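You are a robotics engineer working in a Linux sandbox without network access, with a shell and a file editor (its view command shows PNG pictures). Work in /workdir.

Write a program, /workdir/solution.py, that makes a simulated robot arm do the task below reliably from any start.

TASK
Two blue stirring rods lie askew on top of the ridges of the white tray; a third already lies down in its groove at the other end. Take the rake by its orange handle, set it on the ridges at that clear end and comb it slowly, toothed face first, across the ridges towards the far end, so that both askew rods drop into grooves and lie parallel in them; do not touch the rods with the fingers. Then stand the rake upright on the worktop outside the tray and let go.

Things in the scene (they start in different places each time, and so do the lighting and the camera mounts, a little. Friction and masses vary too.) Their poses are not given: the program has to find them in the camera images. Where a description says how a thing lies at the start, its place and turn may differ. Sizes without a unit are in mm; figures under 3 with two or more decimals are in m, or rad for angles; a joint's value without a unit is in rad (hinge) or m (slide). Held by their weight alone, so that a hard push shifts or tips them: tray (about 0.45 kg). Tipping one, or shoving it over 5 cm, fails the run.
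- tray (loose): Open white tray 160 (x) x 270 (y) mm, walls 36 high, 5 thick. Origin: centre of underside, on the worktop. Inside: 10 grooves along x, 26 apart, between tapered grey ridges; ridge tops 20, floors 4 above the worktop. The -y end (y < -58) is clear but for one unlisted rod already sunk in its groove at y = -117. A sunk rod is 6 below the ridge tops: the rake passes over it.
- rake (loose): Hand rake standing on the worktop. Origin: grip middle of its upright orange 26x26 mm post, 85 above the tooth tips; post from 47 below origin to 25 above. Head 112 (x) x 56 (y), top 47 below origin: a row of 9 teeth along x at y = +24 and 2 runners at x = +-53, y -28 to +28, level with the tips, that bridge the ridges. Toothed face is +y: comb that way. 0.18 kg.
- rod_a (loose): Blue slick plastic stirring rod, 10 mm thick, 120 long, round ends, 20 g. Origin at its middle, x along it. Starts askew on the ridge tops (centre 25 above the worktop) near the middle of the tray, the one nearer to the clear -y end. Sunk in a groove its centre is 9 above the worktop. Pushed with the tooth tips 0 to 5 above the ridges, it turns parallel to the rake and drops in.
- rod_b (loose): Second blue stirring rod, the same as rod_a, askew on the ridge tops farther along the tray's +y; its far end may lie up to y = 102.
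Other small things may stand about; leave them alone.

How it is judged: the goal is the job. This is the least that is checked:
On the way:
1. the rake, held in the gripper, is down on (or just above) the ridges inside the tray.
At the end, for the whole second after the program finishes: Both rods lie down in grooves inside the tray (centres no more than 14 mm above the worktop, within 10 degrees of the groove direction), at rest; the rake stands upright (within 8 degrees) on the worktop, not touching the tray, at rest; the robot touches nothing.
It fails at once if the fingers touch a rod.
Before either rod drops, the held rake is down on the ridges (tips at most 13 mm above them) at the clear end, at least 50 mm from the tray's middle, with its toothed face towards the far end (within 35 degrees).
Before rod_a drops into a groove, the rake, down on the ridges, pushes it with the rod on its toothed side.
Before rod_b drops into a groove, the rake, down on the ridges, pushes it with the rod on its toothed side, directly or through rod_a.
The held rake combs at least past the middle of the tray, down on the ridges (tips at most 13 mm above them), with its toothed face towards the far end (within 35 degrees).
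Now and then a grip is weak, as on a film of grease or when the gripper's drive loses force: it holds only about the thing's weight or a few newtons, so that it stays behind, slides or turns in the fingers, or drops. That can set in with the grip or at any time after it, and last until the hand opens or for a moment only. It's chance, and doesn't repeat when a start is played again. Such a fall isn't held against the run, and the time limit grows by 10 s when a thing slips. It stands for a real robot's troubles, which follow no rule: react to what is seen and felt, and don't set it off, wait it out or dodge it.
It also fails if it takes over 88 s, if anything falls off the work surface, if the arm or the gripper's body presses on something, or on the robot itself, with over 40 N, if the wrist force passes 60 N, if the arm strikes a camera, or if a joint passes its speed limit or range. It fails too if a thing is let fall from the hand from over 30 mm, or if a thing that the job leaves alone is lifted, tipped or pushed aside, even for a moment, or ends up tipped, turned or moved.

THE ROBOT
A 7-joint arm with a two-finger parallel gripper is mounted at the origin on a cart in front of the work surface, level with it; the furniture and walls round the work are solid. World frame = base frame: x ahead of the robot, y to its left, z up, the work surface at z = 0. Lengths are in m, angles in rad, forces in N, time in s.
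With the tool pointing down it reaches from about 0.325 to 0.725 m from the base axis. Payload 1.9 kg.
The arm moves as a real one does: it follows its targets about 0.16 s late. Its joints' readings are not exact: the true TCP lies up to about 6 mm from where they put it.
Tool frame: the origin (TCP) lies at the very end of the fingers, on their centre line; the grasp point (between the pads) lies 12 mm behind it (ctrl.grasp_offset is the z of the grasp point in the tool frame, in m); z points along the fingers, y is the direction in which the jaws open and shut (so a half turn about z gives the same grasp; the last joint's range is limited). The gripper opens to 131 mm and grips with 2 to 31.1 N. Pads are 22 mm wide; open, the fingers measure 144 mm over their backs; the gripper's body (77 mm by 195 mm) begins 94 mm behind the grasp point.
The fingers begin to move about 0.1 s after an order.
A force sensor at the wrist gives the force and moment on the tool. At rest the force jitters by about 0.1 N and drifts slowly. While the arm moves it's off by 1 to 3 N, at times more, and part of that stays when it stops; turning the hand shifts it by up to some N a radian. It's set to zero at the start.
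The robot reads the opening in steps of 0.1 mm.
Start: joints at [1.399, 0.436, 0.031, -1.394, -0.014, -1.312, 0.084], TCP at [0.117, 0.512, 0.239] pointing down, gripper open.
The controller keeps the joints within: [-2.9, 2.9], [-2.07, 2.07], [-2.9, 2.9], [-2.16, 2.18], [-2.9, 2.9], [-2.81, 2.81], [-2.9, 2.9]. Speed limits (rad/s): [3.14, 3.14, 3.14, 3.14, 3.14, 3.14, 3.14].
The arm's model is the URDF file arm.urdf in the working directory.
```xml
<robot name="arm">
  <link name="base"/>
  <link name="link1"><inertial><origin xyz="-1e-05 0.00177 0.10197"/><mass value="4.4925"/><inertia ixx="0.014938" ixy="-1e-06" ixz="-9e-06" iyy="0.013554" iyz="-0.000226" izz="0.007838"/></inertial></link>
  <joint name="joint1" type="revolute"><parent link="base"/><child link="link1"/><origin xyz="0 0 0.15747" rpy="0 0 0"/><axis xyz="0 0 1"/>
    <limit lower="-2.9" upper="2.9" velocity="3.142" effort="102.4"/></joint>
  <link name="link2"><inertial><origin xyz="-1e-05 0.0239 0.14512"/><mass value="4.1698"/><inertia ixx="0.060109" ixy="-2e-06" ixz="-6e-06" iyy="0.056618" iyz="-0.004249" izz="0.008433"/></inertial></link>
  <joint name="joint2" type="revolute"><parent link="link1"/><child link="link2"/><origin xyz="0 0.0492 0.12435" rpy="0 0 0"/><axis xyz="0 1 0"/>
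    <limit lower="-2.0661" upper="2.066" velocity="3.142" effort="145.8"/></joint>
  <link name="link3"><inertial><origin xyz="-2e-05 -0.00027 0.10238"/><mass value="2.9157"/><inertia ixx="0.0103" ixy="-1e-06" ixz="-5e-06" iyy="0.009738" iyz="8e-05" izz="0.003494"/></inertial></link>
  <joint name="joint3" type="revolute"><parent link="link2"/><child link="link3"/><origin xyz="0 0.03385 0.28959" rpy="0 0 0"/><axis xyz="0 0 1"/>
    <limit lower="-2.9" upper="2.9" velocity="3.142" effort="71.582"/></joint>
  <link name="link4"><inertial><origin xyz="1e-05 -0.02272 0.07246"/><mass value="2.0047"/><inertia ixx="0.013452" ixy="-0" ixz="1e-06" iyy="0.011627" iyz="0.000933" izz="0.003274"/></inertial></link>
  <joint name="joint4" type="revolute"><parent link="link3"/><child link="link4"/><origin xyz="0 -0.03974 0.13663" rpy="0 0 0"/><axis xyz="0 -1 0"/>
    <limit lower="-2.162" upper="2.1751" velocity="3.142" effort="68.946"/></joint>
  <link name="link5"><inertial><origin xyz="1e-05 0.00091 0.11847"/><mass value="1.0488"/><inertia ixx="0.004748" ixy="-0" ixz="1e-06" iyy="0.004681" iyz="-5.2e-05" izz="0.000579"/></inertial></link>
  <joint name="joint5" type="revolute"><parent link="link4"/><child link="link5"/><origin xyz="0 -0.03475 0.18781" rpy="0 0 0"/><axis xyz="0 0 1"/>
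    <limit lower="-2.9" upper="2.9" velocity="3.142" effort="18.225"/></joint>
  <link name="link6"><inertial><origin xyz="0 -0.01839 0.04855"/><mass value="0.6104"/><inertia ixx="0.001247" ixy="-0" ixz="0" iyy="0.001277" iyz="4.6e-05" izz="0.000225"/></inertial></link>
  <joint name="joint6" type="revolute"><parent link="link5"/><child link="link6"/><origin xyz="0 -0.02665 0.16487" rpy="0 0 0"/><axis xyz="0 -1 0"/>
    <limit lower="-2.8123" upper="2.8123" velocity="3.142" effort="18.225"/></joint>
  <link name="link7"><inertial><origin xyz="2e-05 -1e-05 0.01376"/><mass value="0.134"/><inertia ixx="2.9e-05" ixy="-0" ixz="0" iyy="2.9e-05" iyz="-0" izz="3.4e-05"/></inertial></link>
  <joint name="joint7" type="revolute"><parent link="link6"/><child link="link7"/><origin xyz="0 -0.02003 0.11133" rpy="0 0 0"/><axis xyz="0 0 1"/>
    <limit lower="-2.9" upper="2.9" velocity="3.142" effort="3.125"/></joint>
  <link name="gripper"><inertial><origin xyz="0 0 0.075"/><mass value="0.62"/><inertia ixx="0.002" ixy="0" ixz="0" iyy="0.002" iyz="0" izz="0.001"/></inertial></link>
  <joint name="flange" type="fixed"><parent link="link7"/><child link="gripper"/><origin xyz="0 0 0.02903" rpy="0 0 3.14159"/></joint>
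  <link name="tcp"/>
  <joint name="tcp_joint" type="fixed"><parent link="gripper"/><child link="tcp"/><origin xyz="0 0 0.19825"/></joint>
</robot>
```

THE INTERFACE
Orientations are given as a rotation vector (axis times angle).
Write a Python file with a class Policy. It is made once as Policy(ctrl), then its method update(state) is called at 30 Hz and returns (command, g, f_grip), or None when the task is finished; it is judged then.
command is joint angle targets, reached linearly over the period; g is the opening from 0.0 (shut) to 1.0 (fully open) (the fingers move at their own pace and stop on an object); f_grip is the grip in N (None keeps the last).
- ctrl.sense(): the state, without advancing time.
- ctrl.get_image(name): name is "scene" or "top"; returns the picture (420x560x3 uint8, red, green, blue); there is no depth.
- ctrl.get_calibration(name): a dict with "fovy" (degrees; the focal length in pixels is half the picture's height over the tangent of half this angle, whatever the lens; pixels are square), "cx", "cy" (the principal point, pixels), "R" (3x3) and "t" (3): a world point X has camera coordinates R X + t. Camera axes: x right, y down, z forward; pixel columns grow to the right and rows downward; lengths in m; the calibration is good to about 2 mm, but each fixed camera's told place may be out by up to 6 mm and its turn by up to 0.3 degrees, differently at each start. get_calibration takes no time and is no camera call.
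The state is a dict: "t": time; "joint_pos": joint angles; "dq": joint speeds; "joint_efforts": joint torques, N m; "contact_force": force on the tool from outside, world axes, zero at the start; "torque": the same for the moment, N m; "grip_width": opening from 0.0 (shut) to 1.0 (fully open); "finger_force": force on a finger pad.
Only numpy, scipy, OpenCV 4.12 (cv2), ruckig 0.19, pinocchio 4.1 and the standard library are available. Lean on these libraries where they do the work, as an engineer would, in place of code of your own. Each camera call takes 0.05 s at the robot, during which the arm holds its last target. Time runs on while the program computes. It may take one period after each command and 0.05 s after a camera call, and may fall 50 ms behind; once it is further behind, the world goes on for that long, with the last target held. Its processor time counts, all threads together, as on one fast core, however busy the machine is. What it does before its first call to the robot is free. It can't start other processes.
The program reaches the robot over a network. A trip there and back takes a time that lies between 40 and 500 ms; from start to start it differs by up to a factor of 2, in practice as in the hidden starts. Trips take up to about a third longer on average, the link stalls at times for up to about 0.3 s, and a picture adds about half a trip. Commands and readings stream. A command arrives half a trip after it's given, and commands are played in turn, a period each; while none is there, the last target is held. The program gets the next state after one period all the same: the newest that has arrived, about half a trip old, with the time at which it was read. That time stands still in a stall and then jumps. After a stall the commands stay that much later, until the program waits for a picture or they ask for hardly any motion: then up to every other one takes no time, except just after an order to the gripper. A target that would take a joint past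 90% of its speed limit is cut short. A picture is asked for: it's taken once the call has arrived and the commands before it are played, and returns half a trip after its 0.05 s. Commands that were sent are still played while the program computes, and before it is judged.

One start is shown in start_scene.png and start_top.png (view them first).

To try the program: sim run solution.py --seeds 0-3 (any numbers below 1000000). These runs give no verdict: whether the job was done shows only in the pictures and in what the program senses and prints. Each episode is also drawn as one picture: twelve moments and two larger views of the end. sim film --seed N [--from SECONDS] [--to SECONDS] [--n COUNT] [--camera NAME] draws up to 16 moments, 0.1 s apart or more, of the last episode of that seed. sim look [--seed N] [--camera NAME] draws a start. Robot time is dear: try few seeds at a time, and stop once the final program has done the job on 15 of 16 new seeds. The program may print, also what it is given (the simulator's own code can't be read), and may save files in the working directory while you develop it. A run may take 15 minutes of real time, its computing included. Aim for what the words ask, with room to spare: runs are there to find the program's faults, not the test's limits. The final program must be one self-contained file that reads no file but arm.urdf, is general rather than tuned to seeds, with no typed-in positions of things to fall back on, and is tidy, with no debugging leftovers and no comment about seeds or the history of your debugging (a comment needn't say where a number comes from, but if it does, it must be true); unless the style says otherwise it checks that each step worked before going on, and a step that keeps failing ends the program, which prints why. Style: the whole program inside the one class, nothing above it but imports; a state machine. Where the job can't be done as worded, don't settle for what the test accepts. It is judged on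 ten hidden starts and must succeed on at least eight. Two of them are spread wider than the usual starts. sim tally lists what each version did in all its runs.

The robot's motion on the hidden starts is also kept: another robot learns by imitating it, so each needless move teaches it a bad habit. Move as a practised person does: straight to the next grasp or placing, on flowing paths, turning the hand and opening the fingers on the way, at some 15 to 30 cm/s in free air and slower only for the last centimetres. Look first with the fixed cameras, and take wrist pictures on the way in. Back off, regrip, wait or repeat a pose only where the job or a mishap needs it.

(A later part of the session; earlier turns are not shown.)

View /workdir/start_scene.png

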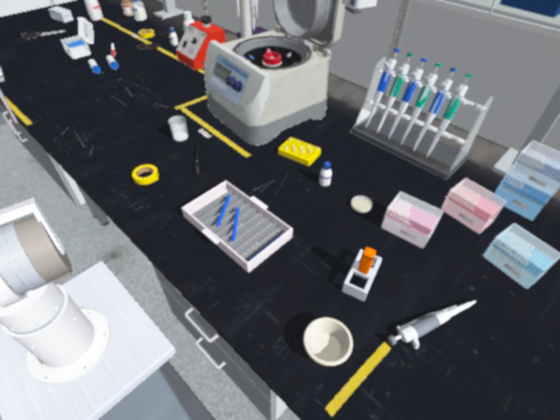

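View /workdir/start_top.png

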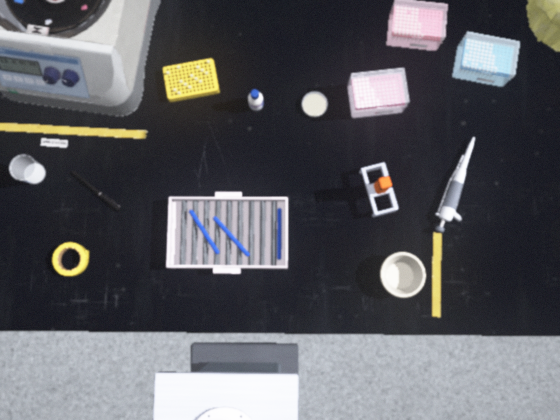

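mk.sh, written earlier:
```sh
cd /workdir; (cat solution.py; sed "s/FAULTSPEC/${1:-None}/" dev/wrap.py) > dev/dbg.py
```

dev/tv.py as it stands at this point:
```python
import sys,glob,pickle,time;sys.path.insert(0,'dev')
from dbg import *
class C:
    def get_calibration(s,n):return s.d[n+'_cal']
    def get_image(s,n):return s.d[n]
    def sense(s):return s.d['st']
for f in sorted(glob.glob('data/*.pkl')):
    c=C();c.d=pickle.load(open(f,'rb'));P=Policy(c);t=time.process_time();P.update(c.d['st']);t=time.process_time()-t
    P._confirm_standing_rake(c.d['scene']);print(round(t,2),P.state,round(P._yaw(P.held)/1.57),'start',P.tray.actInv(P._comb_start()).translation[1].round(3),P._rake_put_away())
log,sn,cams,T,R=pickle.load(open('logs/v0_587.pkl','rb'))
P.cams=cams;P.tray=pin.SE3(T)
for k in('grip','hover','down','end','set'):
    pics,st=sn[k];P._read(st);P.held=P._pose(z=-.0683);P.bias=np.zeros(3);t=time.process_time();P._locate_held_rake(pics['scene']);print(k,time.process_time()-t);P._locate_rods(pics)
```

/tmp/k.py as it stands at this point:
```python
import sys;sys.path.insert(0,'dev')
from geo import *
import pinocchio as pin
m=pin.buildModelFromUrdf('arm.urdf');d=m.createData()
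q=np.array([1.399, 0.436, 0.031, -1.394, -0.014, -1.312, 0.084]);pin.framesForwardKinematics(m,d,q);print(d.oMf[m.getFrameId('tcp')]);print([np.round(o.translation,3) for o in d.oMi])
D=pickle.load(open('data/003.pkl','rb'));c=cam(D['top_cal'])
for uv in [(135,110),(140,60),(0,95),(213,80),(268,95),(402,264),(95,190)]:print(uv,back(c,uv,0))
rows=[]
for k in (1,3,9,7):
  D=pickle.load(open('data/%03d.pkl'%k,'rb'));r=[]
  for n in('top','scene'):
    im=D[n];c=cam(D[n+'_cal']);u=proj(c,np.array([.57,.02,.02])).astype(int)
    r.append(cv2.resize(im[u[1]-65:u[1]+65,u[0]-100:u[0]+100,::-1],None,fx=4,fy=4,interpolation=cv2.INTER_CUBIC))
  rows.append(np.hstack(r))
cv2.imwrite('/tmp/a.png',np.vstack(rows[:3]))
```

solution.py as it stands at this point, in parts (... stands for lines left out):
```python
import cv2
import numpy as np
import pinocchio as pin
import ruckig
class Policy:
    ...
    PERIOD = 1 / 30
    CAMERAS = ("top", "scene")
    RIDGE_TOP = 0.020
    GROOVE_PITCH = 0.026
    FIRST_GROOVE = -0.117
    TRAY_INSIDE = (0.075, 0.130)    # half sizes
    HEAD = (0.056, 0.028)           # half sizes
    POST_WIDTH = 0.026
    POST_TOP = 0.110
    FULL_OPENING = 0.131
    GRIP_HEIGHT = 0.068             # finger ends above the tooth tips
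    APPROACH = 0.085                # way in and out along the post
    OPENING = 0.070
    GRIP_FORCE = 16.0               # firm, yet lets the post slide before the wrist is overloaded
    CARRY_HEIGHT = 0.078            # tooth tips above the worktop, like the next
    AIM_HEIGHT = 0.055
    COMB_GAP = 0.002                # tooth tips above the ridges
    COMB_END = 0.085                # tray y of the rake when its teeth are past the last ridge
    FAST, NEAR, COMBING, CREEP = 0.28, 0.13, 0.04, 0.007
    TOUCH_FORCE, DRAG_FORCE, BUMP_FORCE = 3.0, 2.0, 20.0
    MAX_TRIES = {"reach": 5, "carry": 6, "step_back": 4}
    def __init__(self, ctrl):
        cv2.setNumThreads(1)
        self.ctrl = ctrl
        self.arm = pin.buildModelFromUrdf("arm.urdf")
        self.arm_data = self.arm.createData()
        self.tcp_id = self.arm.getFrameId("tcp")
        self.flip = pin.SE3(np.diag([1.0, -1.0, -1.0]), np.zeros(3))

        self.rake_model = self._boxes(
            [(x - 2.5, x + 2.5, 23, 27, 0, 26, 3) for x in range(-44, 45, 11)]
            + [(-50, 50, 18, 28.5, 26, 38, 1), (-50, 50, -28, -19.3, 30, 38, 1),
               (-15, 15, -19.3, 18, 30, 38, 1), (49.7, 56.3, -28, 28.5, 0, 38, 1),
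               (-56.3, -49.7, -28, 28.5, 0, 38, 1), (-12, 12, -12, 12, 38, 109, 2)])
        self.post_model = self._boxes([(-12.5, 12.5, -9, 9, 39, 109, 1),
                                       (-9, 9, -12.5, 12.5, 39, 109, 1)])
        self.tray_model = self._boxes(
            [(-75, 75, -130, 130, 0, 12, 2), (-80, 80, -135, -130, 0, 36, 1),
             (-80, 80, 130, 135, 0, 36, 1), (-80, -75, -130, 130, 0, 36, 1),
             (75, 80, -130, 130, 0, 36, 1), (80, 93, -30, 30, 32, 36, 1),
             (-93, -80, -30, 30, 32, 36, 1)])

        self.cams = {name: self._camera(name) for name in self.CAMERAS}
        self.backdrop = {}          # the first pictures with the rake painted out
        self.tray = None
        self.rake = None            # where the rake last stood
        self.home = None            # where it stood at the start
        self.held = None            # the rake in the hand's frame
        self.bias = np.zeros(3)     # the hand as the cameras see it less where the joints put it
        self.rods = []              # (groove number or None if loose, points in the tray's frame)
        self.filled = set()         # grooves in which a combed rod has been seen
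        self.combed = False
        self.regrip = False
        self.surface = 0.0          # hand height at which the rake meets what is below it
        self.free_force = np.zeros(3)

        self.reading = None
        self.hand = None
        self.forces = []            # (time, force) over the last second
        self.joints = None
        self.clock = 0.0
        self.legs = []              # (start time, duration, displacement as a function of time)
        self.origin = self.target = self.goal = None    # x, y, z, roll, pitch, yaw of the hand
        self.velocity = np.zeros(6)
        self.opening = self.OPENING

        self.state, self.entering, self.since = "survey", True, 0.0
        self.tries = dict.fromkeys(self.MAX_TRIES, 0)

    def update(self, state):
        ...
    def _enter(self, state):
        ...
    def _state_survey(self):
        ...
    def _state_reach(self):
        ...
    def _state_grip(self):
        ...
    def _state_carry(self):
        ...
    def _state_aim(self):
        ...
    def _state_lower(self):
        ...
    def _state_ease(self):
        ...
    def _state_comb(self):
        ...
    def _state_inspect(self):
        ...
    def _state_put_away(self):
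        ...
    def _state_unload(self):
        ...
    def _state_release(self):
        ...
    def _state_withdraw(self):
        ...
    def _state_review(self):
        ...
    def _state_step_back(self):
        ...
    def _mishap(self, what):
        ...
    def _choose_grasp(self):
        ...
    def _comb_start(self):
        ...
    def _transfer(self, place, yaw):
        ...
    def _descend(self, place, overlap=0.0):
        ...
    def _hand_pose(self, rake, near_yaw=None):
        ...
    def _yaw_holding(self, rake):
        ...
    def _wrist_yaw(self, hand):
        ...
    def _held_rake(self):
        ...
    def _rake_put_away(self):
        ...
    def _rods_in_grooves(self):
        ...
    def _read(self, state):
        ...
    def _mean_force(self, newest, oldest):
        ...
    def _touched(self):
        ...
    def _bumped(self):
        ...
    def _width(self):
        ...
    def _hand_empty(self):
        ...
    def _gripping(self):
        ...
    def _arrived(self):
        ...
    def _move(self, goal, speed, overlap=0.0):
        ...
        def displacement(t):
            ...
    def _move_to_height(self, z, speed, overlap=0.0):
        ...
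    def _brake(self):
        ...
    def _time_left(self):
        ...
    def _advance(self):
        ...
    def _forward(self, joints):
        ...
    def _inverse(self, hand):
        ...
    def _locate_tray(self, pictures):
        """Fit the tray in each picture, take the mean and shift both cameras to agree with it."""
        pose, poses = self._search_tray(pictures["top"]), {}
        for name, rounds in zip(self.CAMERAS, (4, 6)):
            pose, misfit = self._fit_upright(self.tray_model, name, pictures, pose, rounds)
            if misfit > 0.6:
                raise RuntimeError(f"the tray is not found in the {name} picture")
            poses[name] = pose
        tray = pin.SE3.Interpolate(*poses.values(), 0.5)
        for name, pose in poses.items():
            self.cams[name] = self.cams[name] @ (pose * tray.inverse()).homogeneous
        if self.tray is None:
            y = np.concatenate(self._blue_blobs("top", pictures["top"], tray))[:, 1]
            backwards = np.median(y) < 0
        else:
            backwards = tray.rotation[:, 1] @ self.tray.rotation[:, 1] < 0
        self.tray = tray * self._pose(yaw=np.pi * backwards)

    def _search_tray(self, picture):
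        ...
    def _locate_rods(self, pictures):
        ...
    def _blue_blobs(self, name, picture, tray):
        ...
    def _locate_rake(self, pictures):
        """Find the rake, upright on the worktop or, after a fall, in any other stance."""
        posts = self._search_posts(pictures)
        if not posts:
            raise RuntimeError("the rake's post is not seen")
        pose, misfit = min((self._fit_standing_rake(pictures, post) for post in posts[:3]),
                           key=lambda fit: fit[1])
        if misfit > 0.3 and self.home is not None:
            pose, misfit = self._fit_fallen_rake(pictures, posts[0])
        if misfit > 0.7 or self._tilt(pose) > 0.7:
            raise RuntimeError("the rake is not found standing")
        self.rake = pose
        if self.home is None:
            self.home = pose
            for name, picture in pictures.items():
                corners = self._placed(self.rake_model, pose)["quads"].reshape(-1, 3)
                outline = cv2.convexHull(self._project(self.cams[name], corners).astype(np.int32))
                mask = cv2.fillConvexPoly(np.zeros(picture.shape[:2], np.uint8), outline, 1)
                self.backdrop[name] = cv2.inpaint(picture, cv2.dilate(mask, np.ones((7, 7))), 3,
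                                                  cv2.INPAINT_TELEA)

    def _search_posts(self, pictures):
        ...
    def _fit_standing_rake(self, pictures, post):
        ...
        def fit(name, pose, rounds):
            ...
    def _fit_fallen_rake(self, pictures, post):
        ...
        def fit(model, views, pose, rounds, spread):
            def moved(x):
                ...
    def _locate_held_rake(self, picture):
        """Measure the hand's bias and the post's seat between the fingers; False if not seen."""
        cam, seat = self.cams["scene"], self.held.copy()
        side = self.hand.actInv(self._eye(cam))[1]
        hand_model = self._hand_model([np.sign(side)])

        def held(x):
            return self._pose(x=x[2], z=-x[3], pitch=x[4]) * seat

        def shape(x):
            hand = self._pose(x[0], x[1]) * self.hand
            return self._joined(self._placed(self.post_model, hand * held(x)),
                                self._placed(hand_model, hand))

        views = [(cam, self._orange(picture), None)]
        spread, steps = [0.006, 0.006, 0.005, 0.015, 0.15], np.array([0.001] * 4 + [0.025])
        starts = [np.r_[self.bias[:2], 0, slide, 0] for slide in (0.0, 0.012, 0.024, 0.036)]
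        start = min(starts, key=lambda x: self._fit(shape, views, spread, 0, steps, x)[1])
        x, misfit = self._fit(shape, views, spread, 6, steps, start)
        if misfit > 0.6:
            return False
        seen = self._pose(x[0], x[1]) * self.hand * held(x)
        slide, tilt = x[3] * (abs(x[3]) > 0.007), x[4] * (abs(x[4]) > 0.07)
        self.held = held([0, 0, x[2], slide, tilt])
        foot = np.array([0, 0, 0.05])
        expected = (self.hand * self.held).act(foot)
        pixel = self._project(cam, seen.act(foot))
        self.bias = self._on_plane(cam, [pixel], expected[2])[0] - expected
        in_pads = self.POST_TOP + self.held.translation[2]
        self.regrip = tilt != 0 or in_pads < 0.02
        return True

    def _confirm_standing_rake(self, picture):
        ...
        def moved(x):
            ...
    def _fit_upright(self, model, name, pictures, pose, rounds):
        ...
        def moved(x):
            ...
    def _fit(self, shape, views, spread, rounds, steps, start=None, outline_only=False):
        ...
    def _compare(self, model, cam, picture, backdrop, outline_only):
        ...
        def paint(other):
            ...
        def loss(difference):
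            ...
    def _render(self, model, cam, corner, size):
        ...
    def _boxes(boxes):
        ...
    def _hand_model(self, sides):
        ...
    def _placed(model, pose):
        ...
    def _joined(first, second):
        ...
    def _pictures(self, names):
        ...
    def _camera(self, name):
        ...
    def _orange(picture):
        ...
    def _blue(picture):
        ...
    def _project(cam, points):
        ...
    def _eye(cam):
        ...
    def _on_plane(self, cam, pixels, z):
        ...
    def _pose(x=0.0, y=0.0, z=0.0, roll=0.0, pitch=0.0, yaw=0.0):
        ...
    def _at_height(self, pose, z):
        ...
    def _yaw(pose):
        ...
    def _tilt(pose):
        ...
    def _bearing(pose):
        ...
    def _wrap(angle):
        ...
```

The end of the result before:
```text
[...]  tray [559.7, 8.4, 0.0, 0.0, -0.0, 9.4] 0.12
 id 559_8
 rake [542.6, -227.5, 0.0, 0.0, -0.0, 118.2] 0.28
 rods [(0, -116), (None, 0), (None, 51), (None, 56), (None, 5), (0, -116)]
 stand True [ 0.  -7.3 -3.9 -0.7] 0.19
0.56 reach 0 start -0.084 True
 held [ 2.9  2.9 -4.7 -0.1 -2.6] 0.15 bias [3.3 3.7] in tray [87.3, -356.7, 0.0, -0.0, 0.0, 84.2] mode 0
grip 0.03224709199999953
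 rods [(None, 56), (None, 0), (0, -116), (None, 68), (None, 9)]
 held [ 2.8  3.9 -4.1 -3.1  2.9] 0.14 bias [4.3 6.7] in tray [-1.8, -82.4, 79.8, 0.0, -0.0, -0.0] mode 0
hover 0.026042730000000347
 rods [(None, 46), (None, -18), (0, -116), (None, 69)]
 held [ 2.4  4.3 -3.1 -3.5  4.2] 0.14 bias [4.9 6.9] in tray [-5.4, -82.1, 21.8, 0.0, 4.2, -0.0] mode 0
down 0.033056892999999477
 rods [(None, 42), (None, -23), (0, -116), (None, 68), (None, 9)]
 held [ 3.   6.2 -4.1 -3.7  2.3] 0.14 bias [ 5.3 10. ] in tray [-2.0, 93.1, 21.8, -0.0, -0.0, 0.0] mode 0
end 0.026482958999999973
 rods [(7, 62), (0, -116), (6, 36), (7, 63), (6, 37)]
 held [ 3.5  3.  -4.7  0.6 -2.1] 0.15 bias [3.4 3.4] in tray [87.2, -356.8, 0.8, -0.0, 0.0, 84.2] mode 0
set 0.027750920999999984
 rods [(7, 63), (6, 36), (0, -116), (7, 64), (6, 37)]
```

```bash
cd /workdir; python3 - <<'E'
s=open('solution.py').read()
s=s.replace('''            y = np.concatenate(self._blue_blobs("top", pictures["top"], tray))[:, 1]
            backwards = np.median(y) < 0
''','''            rods = [blob[:, 1].mean() for blob in self._blue_blobs("top", pictures["top"], tray)]
            if not rods:
                raise RuntimeError("no rods are seen in the tray")
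            backwards = max(rods, key=abs) > 0      # the outermost rod marks the clear end
''').replace("if misfit > 0.3 and","if misfit > 0.45 and")
open('solution.py','w').write(s)
E
cat > /tmp/c.py <<'E'
import sys,glob,pickle;sys.path.insert(0,'.')
from solution import *
from scipy.optimize import minimize
class C:
    def get_calibration(s,n):return s.d[n+'_cal']
    def get_image(s,n):return s.d[n]
    def sense(s):return s.d['st']
V=[];ims=[]
for f in sorted(glob.glob('data/*.pkl')):
    c=C();c.d=pickle.load(open(f,'rb'));P=Policy(c);P.update(c.d['st'])
    for n in P.CAMERAS:
        p,_=P._fit_upright(P.rake_model,n,c.d,P.rake,4);V.append((P.cams[n]@p.homogeneous,P._orange(c.d[n]),None))
    u=P._project(V[-1][0],np.array([0,0,.075])).round()
    a=cv2.getRectSubPix(c.d['scene'],(25,41),tuple(u));ims.append(cv2.resize(np.vstack([a[:,:,::-1],np.dstack([np.clip(P._orange(a)*2.5,0,255).astype(np.uint8)]*3)]),None,fx=10,fy=10,interpolation=cv2.INTER_NEAREST))
cv2.imwrite('/tmp/a.png',np.hstack(ims[:7]))
g0=np.array([12,9,42,109])
def sh(x):
    a,b,z0,z1=g0+x;return P._boxes([(-a,a,-b,b,z0,z1,1),(-b,b,-a,a,z0,z1,1)])
for W in (V,V[1::2]):
    x,m=P._fit(sh,W,[100]*4,8,np.ones(4));print(g0+x,m)
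E
python3 /tmp/c.py
```

View /tmp/a.png

```text
[ 12.30374238   9.65378812  46.01021198 109.63906795] 0.21439621125969832
[ 12.0759856    9.52883524  45.49164575 110.11833489] 0.16033016691145516
```

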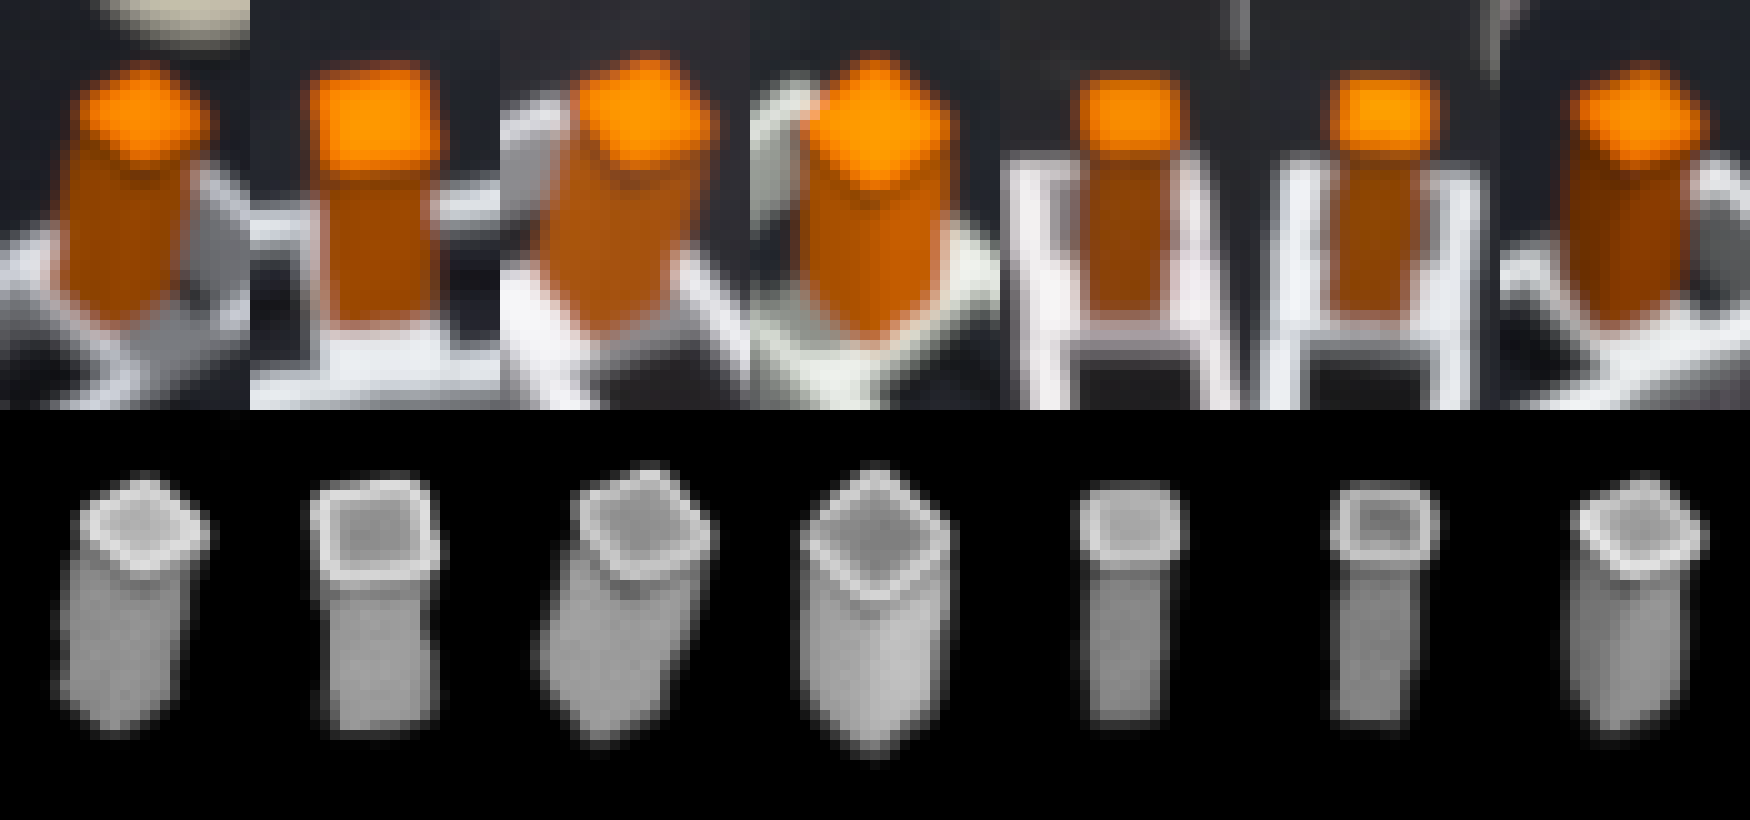

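```bash
cd /workdir; python3 - <<'E'
s=open('solution.py').read()
s=s.replace('''(-12, 12, -12, 12, 38, 109, 2)])''','''(-12, 12, -12, 12, 38, 44, 1),
               (-12, 12, -12, 12, 44, 109, 2)])''').replace("(-12.5, 12.5, -9, 9, 39, 109, 1)","(-12.2, 12.2, -9.5, 9.5, 45, 109.5, 1)").replace("(-9, 9, -12.5, 12.5, 39, 109, 1)","(-9.5, 9.5, -12.2, 12.2, 45, 109.5, 1)")
open('solution.py','w').write(s)
E
sh dev/mk.sh; OMP_NUM_THREADS=1 python3 dev/tv.py | grep -v -e ' id' -e rods
```

```text
 tray [554.5, 15.4, 0.0, 0.0, 0.0, -14.1] 0.13
 rake [640.8, -247.6, 0.0, 0.0, 0.0, -10.8] 0.14
 stand True [ 2.2  0.4  0.4 -1.8] 0.1
0.47 reach 0 start -0.082 True
 tray [607.8, 53.9, 0.0, 0.0, -0.0, 3.0] 0.1
 rake [411.6, -196.1, 0.0, 0.0, -0.0, 144.1] 0.21
 stand True [-0.6 -0.2  0.4  1.4] 0.18
0.47 reach 1 start -0.083 True
 tray [588.0, 32.6, 0.0, 0.0, 0.0, -16.9] 0.1
 rake [565.2, -333.2, 0.0, 0.0, -0.0, 67.5] 0.21
 stand True [-0.5  0.4  0.8 -0.5] 0.11
0.49 reach 0 start -0.084 True
 tray [648.2, 96.4, 0.0, 0.0, -0.0, 15.4] 0.15
 rake [395.8, -228.6, 0.0, 0.0, -0.0, 85.1] 0.21
 stand True [ 0.2  2.1  1.3 -0.6] 0.11
0.46 reach 0 start -0.085 True
 tray [495.6, 36.5, 0.0, 0.0, 0.0, -14.4] 0.07
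 rake [634.7, -91.9, 0.0, 0.0, -0.0, 45.0] 0.13
 stand True [ 4.7  0.6 -0.  -2.9] 0.16
0.47 reach 0 start -0.084 True
 tray [494.5, 84.3, 0.0, 0.0, -0.0, 0.3] 0.11
 rake [665.4, -131.9, 0.0, 0.0, -0.0, 33.1] 0.14
 stand True [ 1.8  0.6  0.1 -0.9] 0.22
0.45 reach 0 start -0.083 True
 tray [653.6, 37.6, 0.0, 0.0, -0.0, 0.4] 0.16
 rake [625.2, -201.8, 0.0, 0.0, -0.0, 160.7] 0.23
 stand True [-4.8 -3.  -1.7  3.1] 0.14
0.44 reach 1 start -0.089 True
 tray [467.1, 22.8, 0.0, 0.0, 0.0, -4.2] 0.09
 rake [436.1, -304.6, 0.0, 0.0, -0.0, 131.7] 0.24
 stand True [-1.3  1.   0.9  0.6] 0.19
0.49 reach 1 start -0.083 True
 tray [626.9, 44.9, 0.0, 0.0, 0.0, -12.2] 0.13
 rake [432.4, -127.9, 0.0, 0.0, -0.0, 63.9] 0.15
 stand True [ 1.9  1.4 -0.2 -1.8] 0.13
0.47 reach 0 start -0.089 True
 tray [511.7, 13.8, 0.0, 0.0, 0.0, -16.1] 0.07
 rake [503.7, -349.3, 0.0, 0.0, -0.0, 134.7] 0.27
 stand True [-0.   1.9  1.5  0.3] 0.12
0.5 reach 1 start -0.083 True
 tray [540.5, 36.9, 0.0, 0.0, 0.0, -13.1] 0.07
 rake [509.3, -200.4, 0.0, 0.0, 0.0, -2.7] 0.16
 stand True [ 3.4  1.7 -0.1 -1.8] 0.12
0.45 reach 0 start -0.084 True
 tray [559.7, 8.4, 0.0, 0.0, -0.0, 9.4] 0.12
 rake [542.6, -227.5, 0.0, 0.0, -0.0, 118.2] 0.28
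 stand True [-0.6 -1.3 -1.  -0.4] 0.21
0.47 reach 0 start -0.084 True
 held [ 2.9  2.7 -5.1  2.4  0.4] 0.08 bias [1.1 1.9] in tray [85.7, -359.5, 0.0, -0.0, 0.0, 84.2] mode 0
grip 0.0239572990000001
 held [ 2.5  4.1 -4.6  1.1  3.3] 0.08 bias [0.7 3.5] in tray [-4.9, -86.4, 79.8, 0.0, -0.0, -0.0] mode 0
hover 0.021930157999999977
 held [ 1.9  4.2 -3.8  1.   4.4] 0.1 bias [1.1 3.4] in tray [-9.0, -86.5, 21.8, 0.0, 4.4, -0.0] mode 0
down 0.026595959999999863
 held [ 2.1  5.5 -4.9  0.4  3. ] 0.1 bias [0.9 5.4] in tray [-5.5, 87.4, 21.8, -0.0, -0.0, 0.0] mode 0
end 0.020156488000000472
 held [ 2.7  2.7 -5.1  2.  -0.1] 0.09 bias [1.3 2.1] in tray [85.5, -359.1, 0.8, -0.0, 0.0, 84.2] mode 0
set 0.025045350000000077
```

```bash
cd /workdir; sed -i 's/abs(x\[4\]) > 0.07/abs(x[4]) > 0.12/' solution.py; sh dev/mk.sh; sim run dev/dbg.py --seeds 1-4
```

```text
seed 1: ran (23.61 s, 0.54 s of it while the program computed)
  peaks (forces smoothed over 0.04 s; joint_speed as a share of its limit): {'wrist_N': 14.04, 'joint_speed': 0.44}
  printed:
     tray [648.2, 96.4, 0.0, 0.0, -0.0, 15.4] 0.15
     id 648_96
     rake [395.8, -228.6, 0.0, 0.0, -0.0, 85.1] 0.21
     rods [(0, -116), (None, -4), (None, 46), (None, 50), (None, 0), (0, -115)]
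     held [-4.4  5.2 -3.   2.8 -0.2] 0.11 bias [-6.9  2.9] in tray [-9.7, -80.4, 54.2, 0.0, 0.1, -0.0] mode 0
     touch -0.1
     rods [(6, 40), (5, 9), (0, -115)]
     held [-2.7  6.5 -4.4  0.7  2.9] 0.07 bias [-4.   5.8] in tray [-0.8, 86.9, 22.0, 0.0, -0.0, -0.0] mode 0
     touch 0.3
     stand True [ 1.8 -3.9  1.1 -0.4] 0.13
     rods [(0, -116), (6, 42), (5, 9), (6, 39), (5, 10)]
    Done: the rods lie in grooves and the rake stands on the worktop.
     reach@0.5 grip@5.3 carry@5.9 aim@8.3 lower@8.6 ease@10.3 comb@11.2 inspect@15.8 put_away@16.1 unload@19.9 release@19.9 withdraw@20.6 review@21.6 done@22.2
     comb Fy -0.1 0.5 Fz -1.9 -1.0
seed 2: ran (22.27 s, 0.54 s of it while the program computed)
  peaks (forces smoothed over 0.04 s; joint_speed as a share of its limit): {'wrist_N': 9.72, 'joint_speed': 0.32}
  printed:
     tray [554.5, 15.4, 0.0, 0.0, 0.0, -14.1] 0.13
     id 554_15
     rake [640.8, -247.6, 0.0, 0.0, 0.0, -10.8] 0.14
     rods [(None, 53), (None, -1), (0, -115), (None, 64), (None, 7)]
     held [ 1.9  6.3 -1.   0.3 -1. ] 0.11 bias [2.1 6. ] in tray [0.1, -76.8, 55.8, 0.0, -0.1, -0.1] mode 0
     touch -0.0
     rods [(4, -14)]
     held [ 0.4  7.2 -0.8  1.4 -0.7] 0.1 bias [-0.4  5.8] in tray [-3.2, 83.9, 22.0, -0.0, 0.0, -0.0] mode 0
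     touch 0.3
     stand True [ 7.1  3.   1.3 -3.7] 0.09
     rods [(9, 125), (4, -10), (0, -114), (9, 120), (4, -13)]
    Done: the rods lie in grooves and the rake stands on the worktop.
     reach@0.5 grip@5.3 carry@5.9 aim@7.8 lower@8.0 ease@9.6 comb@10.4 inspect@14.8 put_away@15.1 unload@18.7 release@18.7 withdraw@19.4 review@20.4 done@20.9
     comb Fy -0.3 0.4 Fz -2.3 -1.7
seed 3: ran (22.77 s, 0.56 s of it while the program computed)
  peaks (forces smoothed over 0.04 s; joint_speed as a share of its limit): {'wrist_N': 11.61, 'joint_speed': 0.58}
  printed:
     tray [607.8, 53.9, 0.0, 0.0, -0.0, 3.0] 0.1
     id 607_53
     rake [411.6, -196.1, 0.0, 0.0, -0.0, 144.1] 0.21
     rods [(0, -116), (None, 46), (None, -4), (None, 53), (None, 0), (0, -112)]
     held [-2.3  2.1 -2.6  1.2 -0.7] 0.09 bias [-3.3  1. ] in tray [-4.0, -79.3, 54.4, 0.0, 0.1, 0.0] mode 1
     touch -0.0
     rods [(6, 40), (5, 12), (0, -112)]
     held [-2.1  1.8  0.1  2.2 -0.3] 0.08 bias [-3.8 -0.5] in tray [-0.6, 83.5, 22.0, -0.0, 0.0, 0.0] mode 1
     touch 0.4
     stand True [ 2.6  4.2  0.3 -0.1] 0.05
     rods [(0, -116), (6, 42), (5, 13), (0, -112)]
    Done: the rods lie in grooves and the rake stands on the worktop.
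     reach@0.5 grip@5.0 carry@5.6 aim@8.3 lower@8.6 ease@10.1 comb@10.9 inspect@15.4 put_away@15.8 unload@19.3 release@19.3 withdraw@19.9 review@20.9 done@21.4
     comb Fy -0.4 0.2 Fz -2.6 -2.1
seed 4: ran (21.18 s, 0.56 s of it while the program computed)
  peaks (forces smoothed over 0.04 s; joint_speed as a share of its limit): {'wrist_N': 11.25, 'joint_speed': 0.52}
  printed:
     tray [495.6, 36.5, 0.0, 0.0, 0.0, -14.4] 0.07
     id 495_36
     rake [634.7, -91.9, 0.0, 0.0, -0.0, 45.0] 0.13
     rods [(None, 51), (None, -5), (0, -115), (None, 62), (None, 2)]
     held [-1.5  7.1 -1.2  1.7  1.8] 0.09 bias [-3.   6.1] in tray [-4.4, -79.4, 57.1, 0.0, -0.2, -0.0] mode 0
     touch -0.1
     rods [(5, 11)]
     held [-5.   5.9 -0.7  1.1  1.2] 0.1 bias [-6.  5.] in tray [-3.3, 82.9, 22.0, -0.0, 0.0, -0.0] mode 0
     touch 0.2
     stand True [ 6.   0.7  0.8 -3.1] 0.12
     rods [(9, 124), (0, -115), (9, 122), (5, 11)]
    Done: the rods lie in grooves and the rake stands on the worktop.
     reach@0.5 grip@4.9 carry@5.5 aim@7.3 lower@7.6 ease@9.2 comb@9.8 inspect@14.4 put_away@14.6 unload@17.7 release@17.7 withdraw@18.4 review@19.3 done@19.8
     comb Fy -0.2 0.5 Fz -2.6 -2.0
seed 1 drawn, picture: /workdir/pics/film_18_1.png
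seed 2 drawn, picture: /workdir/pics/film_18_2.png
seed 3 drawn, picture: /workdir/pics/film_18_3.png
seed 4 drawn, picture: /workdir/pics/film_18_4.png
4 run
```

View /workdir/pics/film_18_2.png

```bash
cd /workdir; sim film --seed 2 --from 10.4 --to 16.4 --n 16 --camera scene;  sim film --seed 4 --from 10 --to 16 --n 16 --camera top
```

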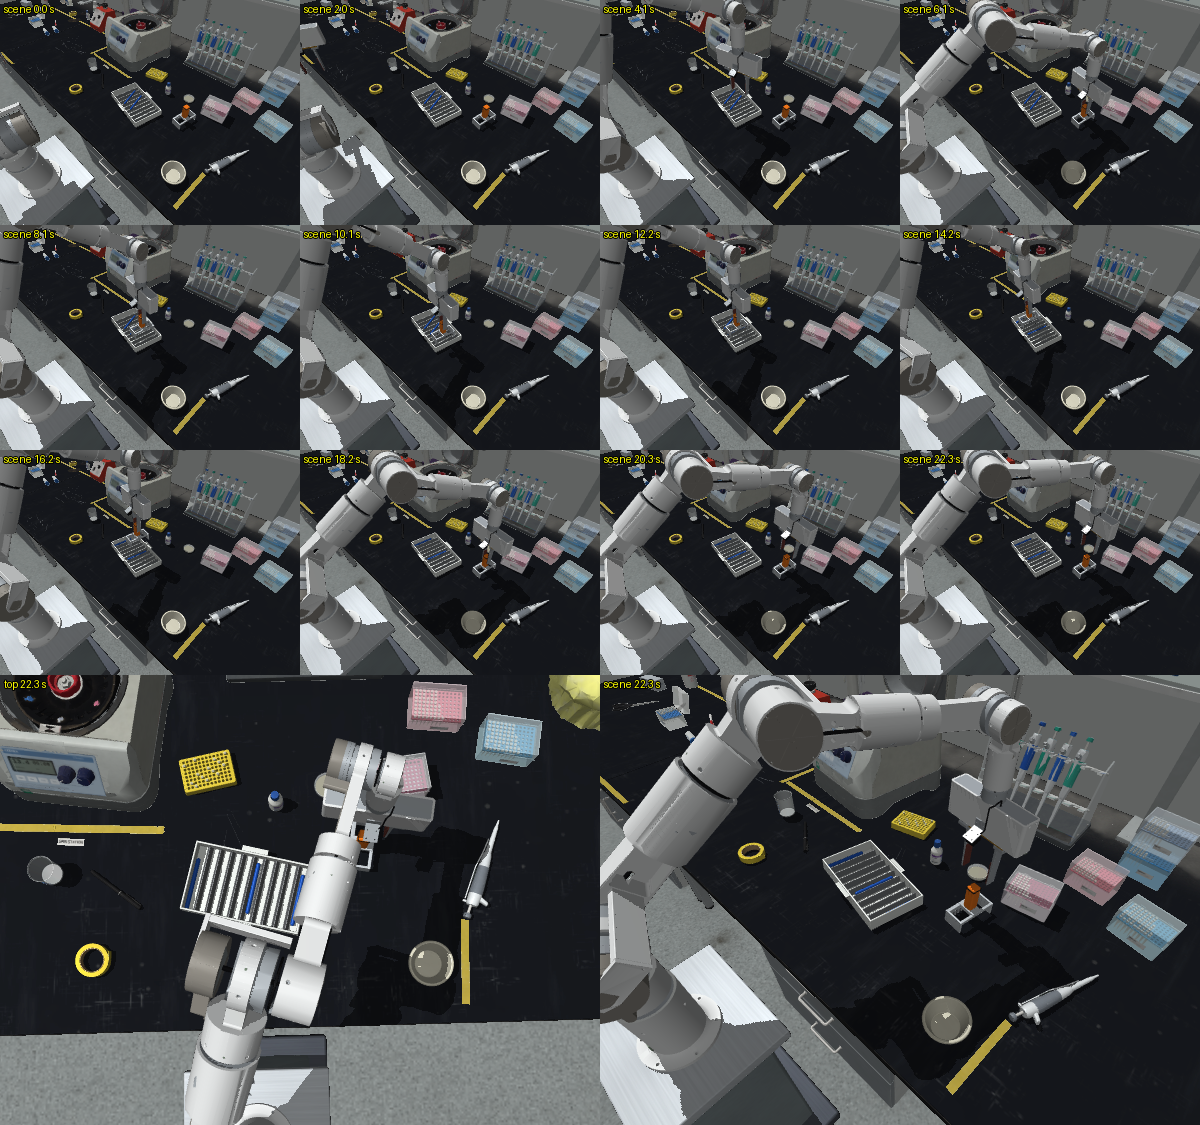

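```text
picture: /workdir/pics/part_0_2.png
picture: /workdir/pics/part_1_4.png
```

View /workdir/pics/part_0_2.png

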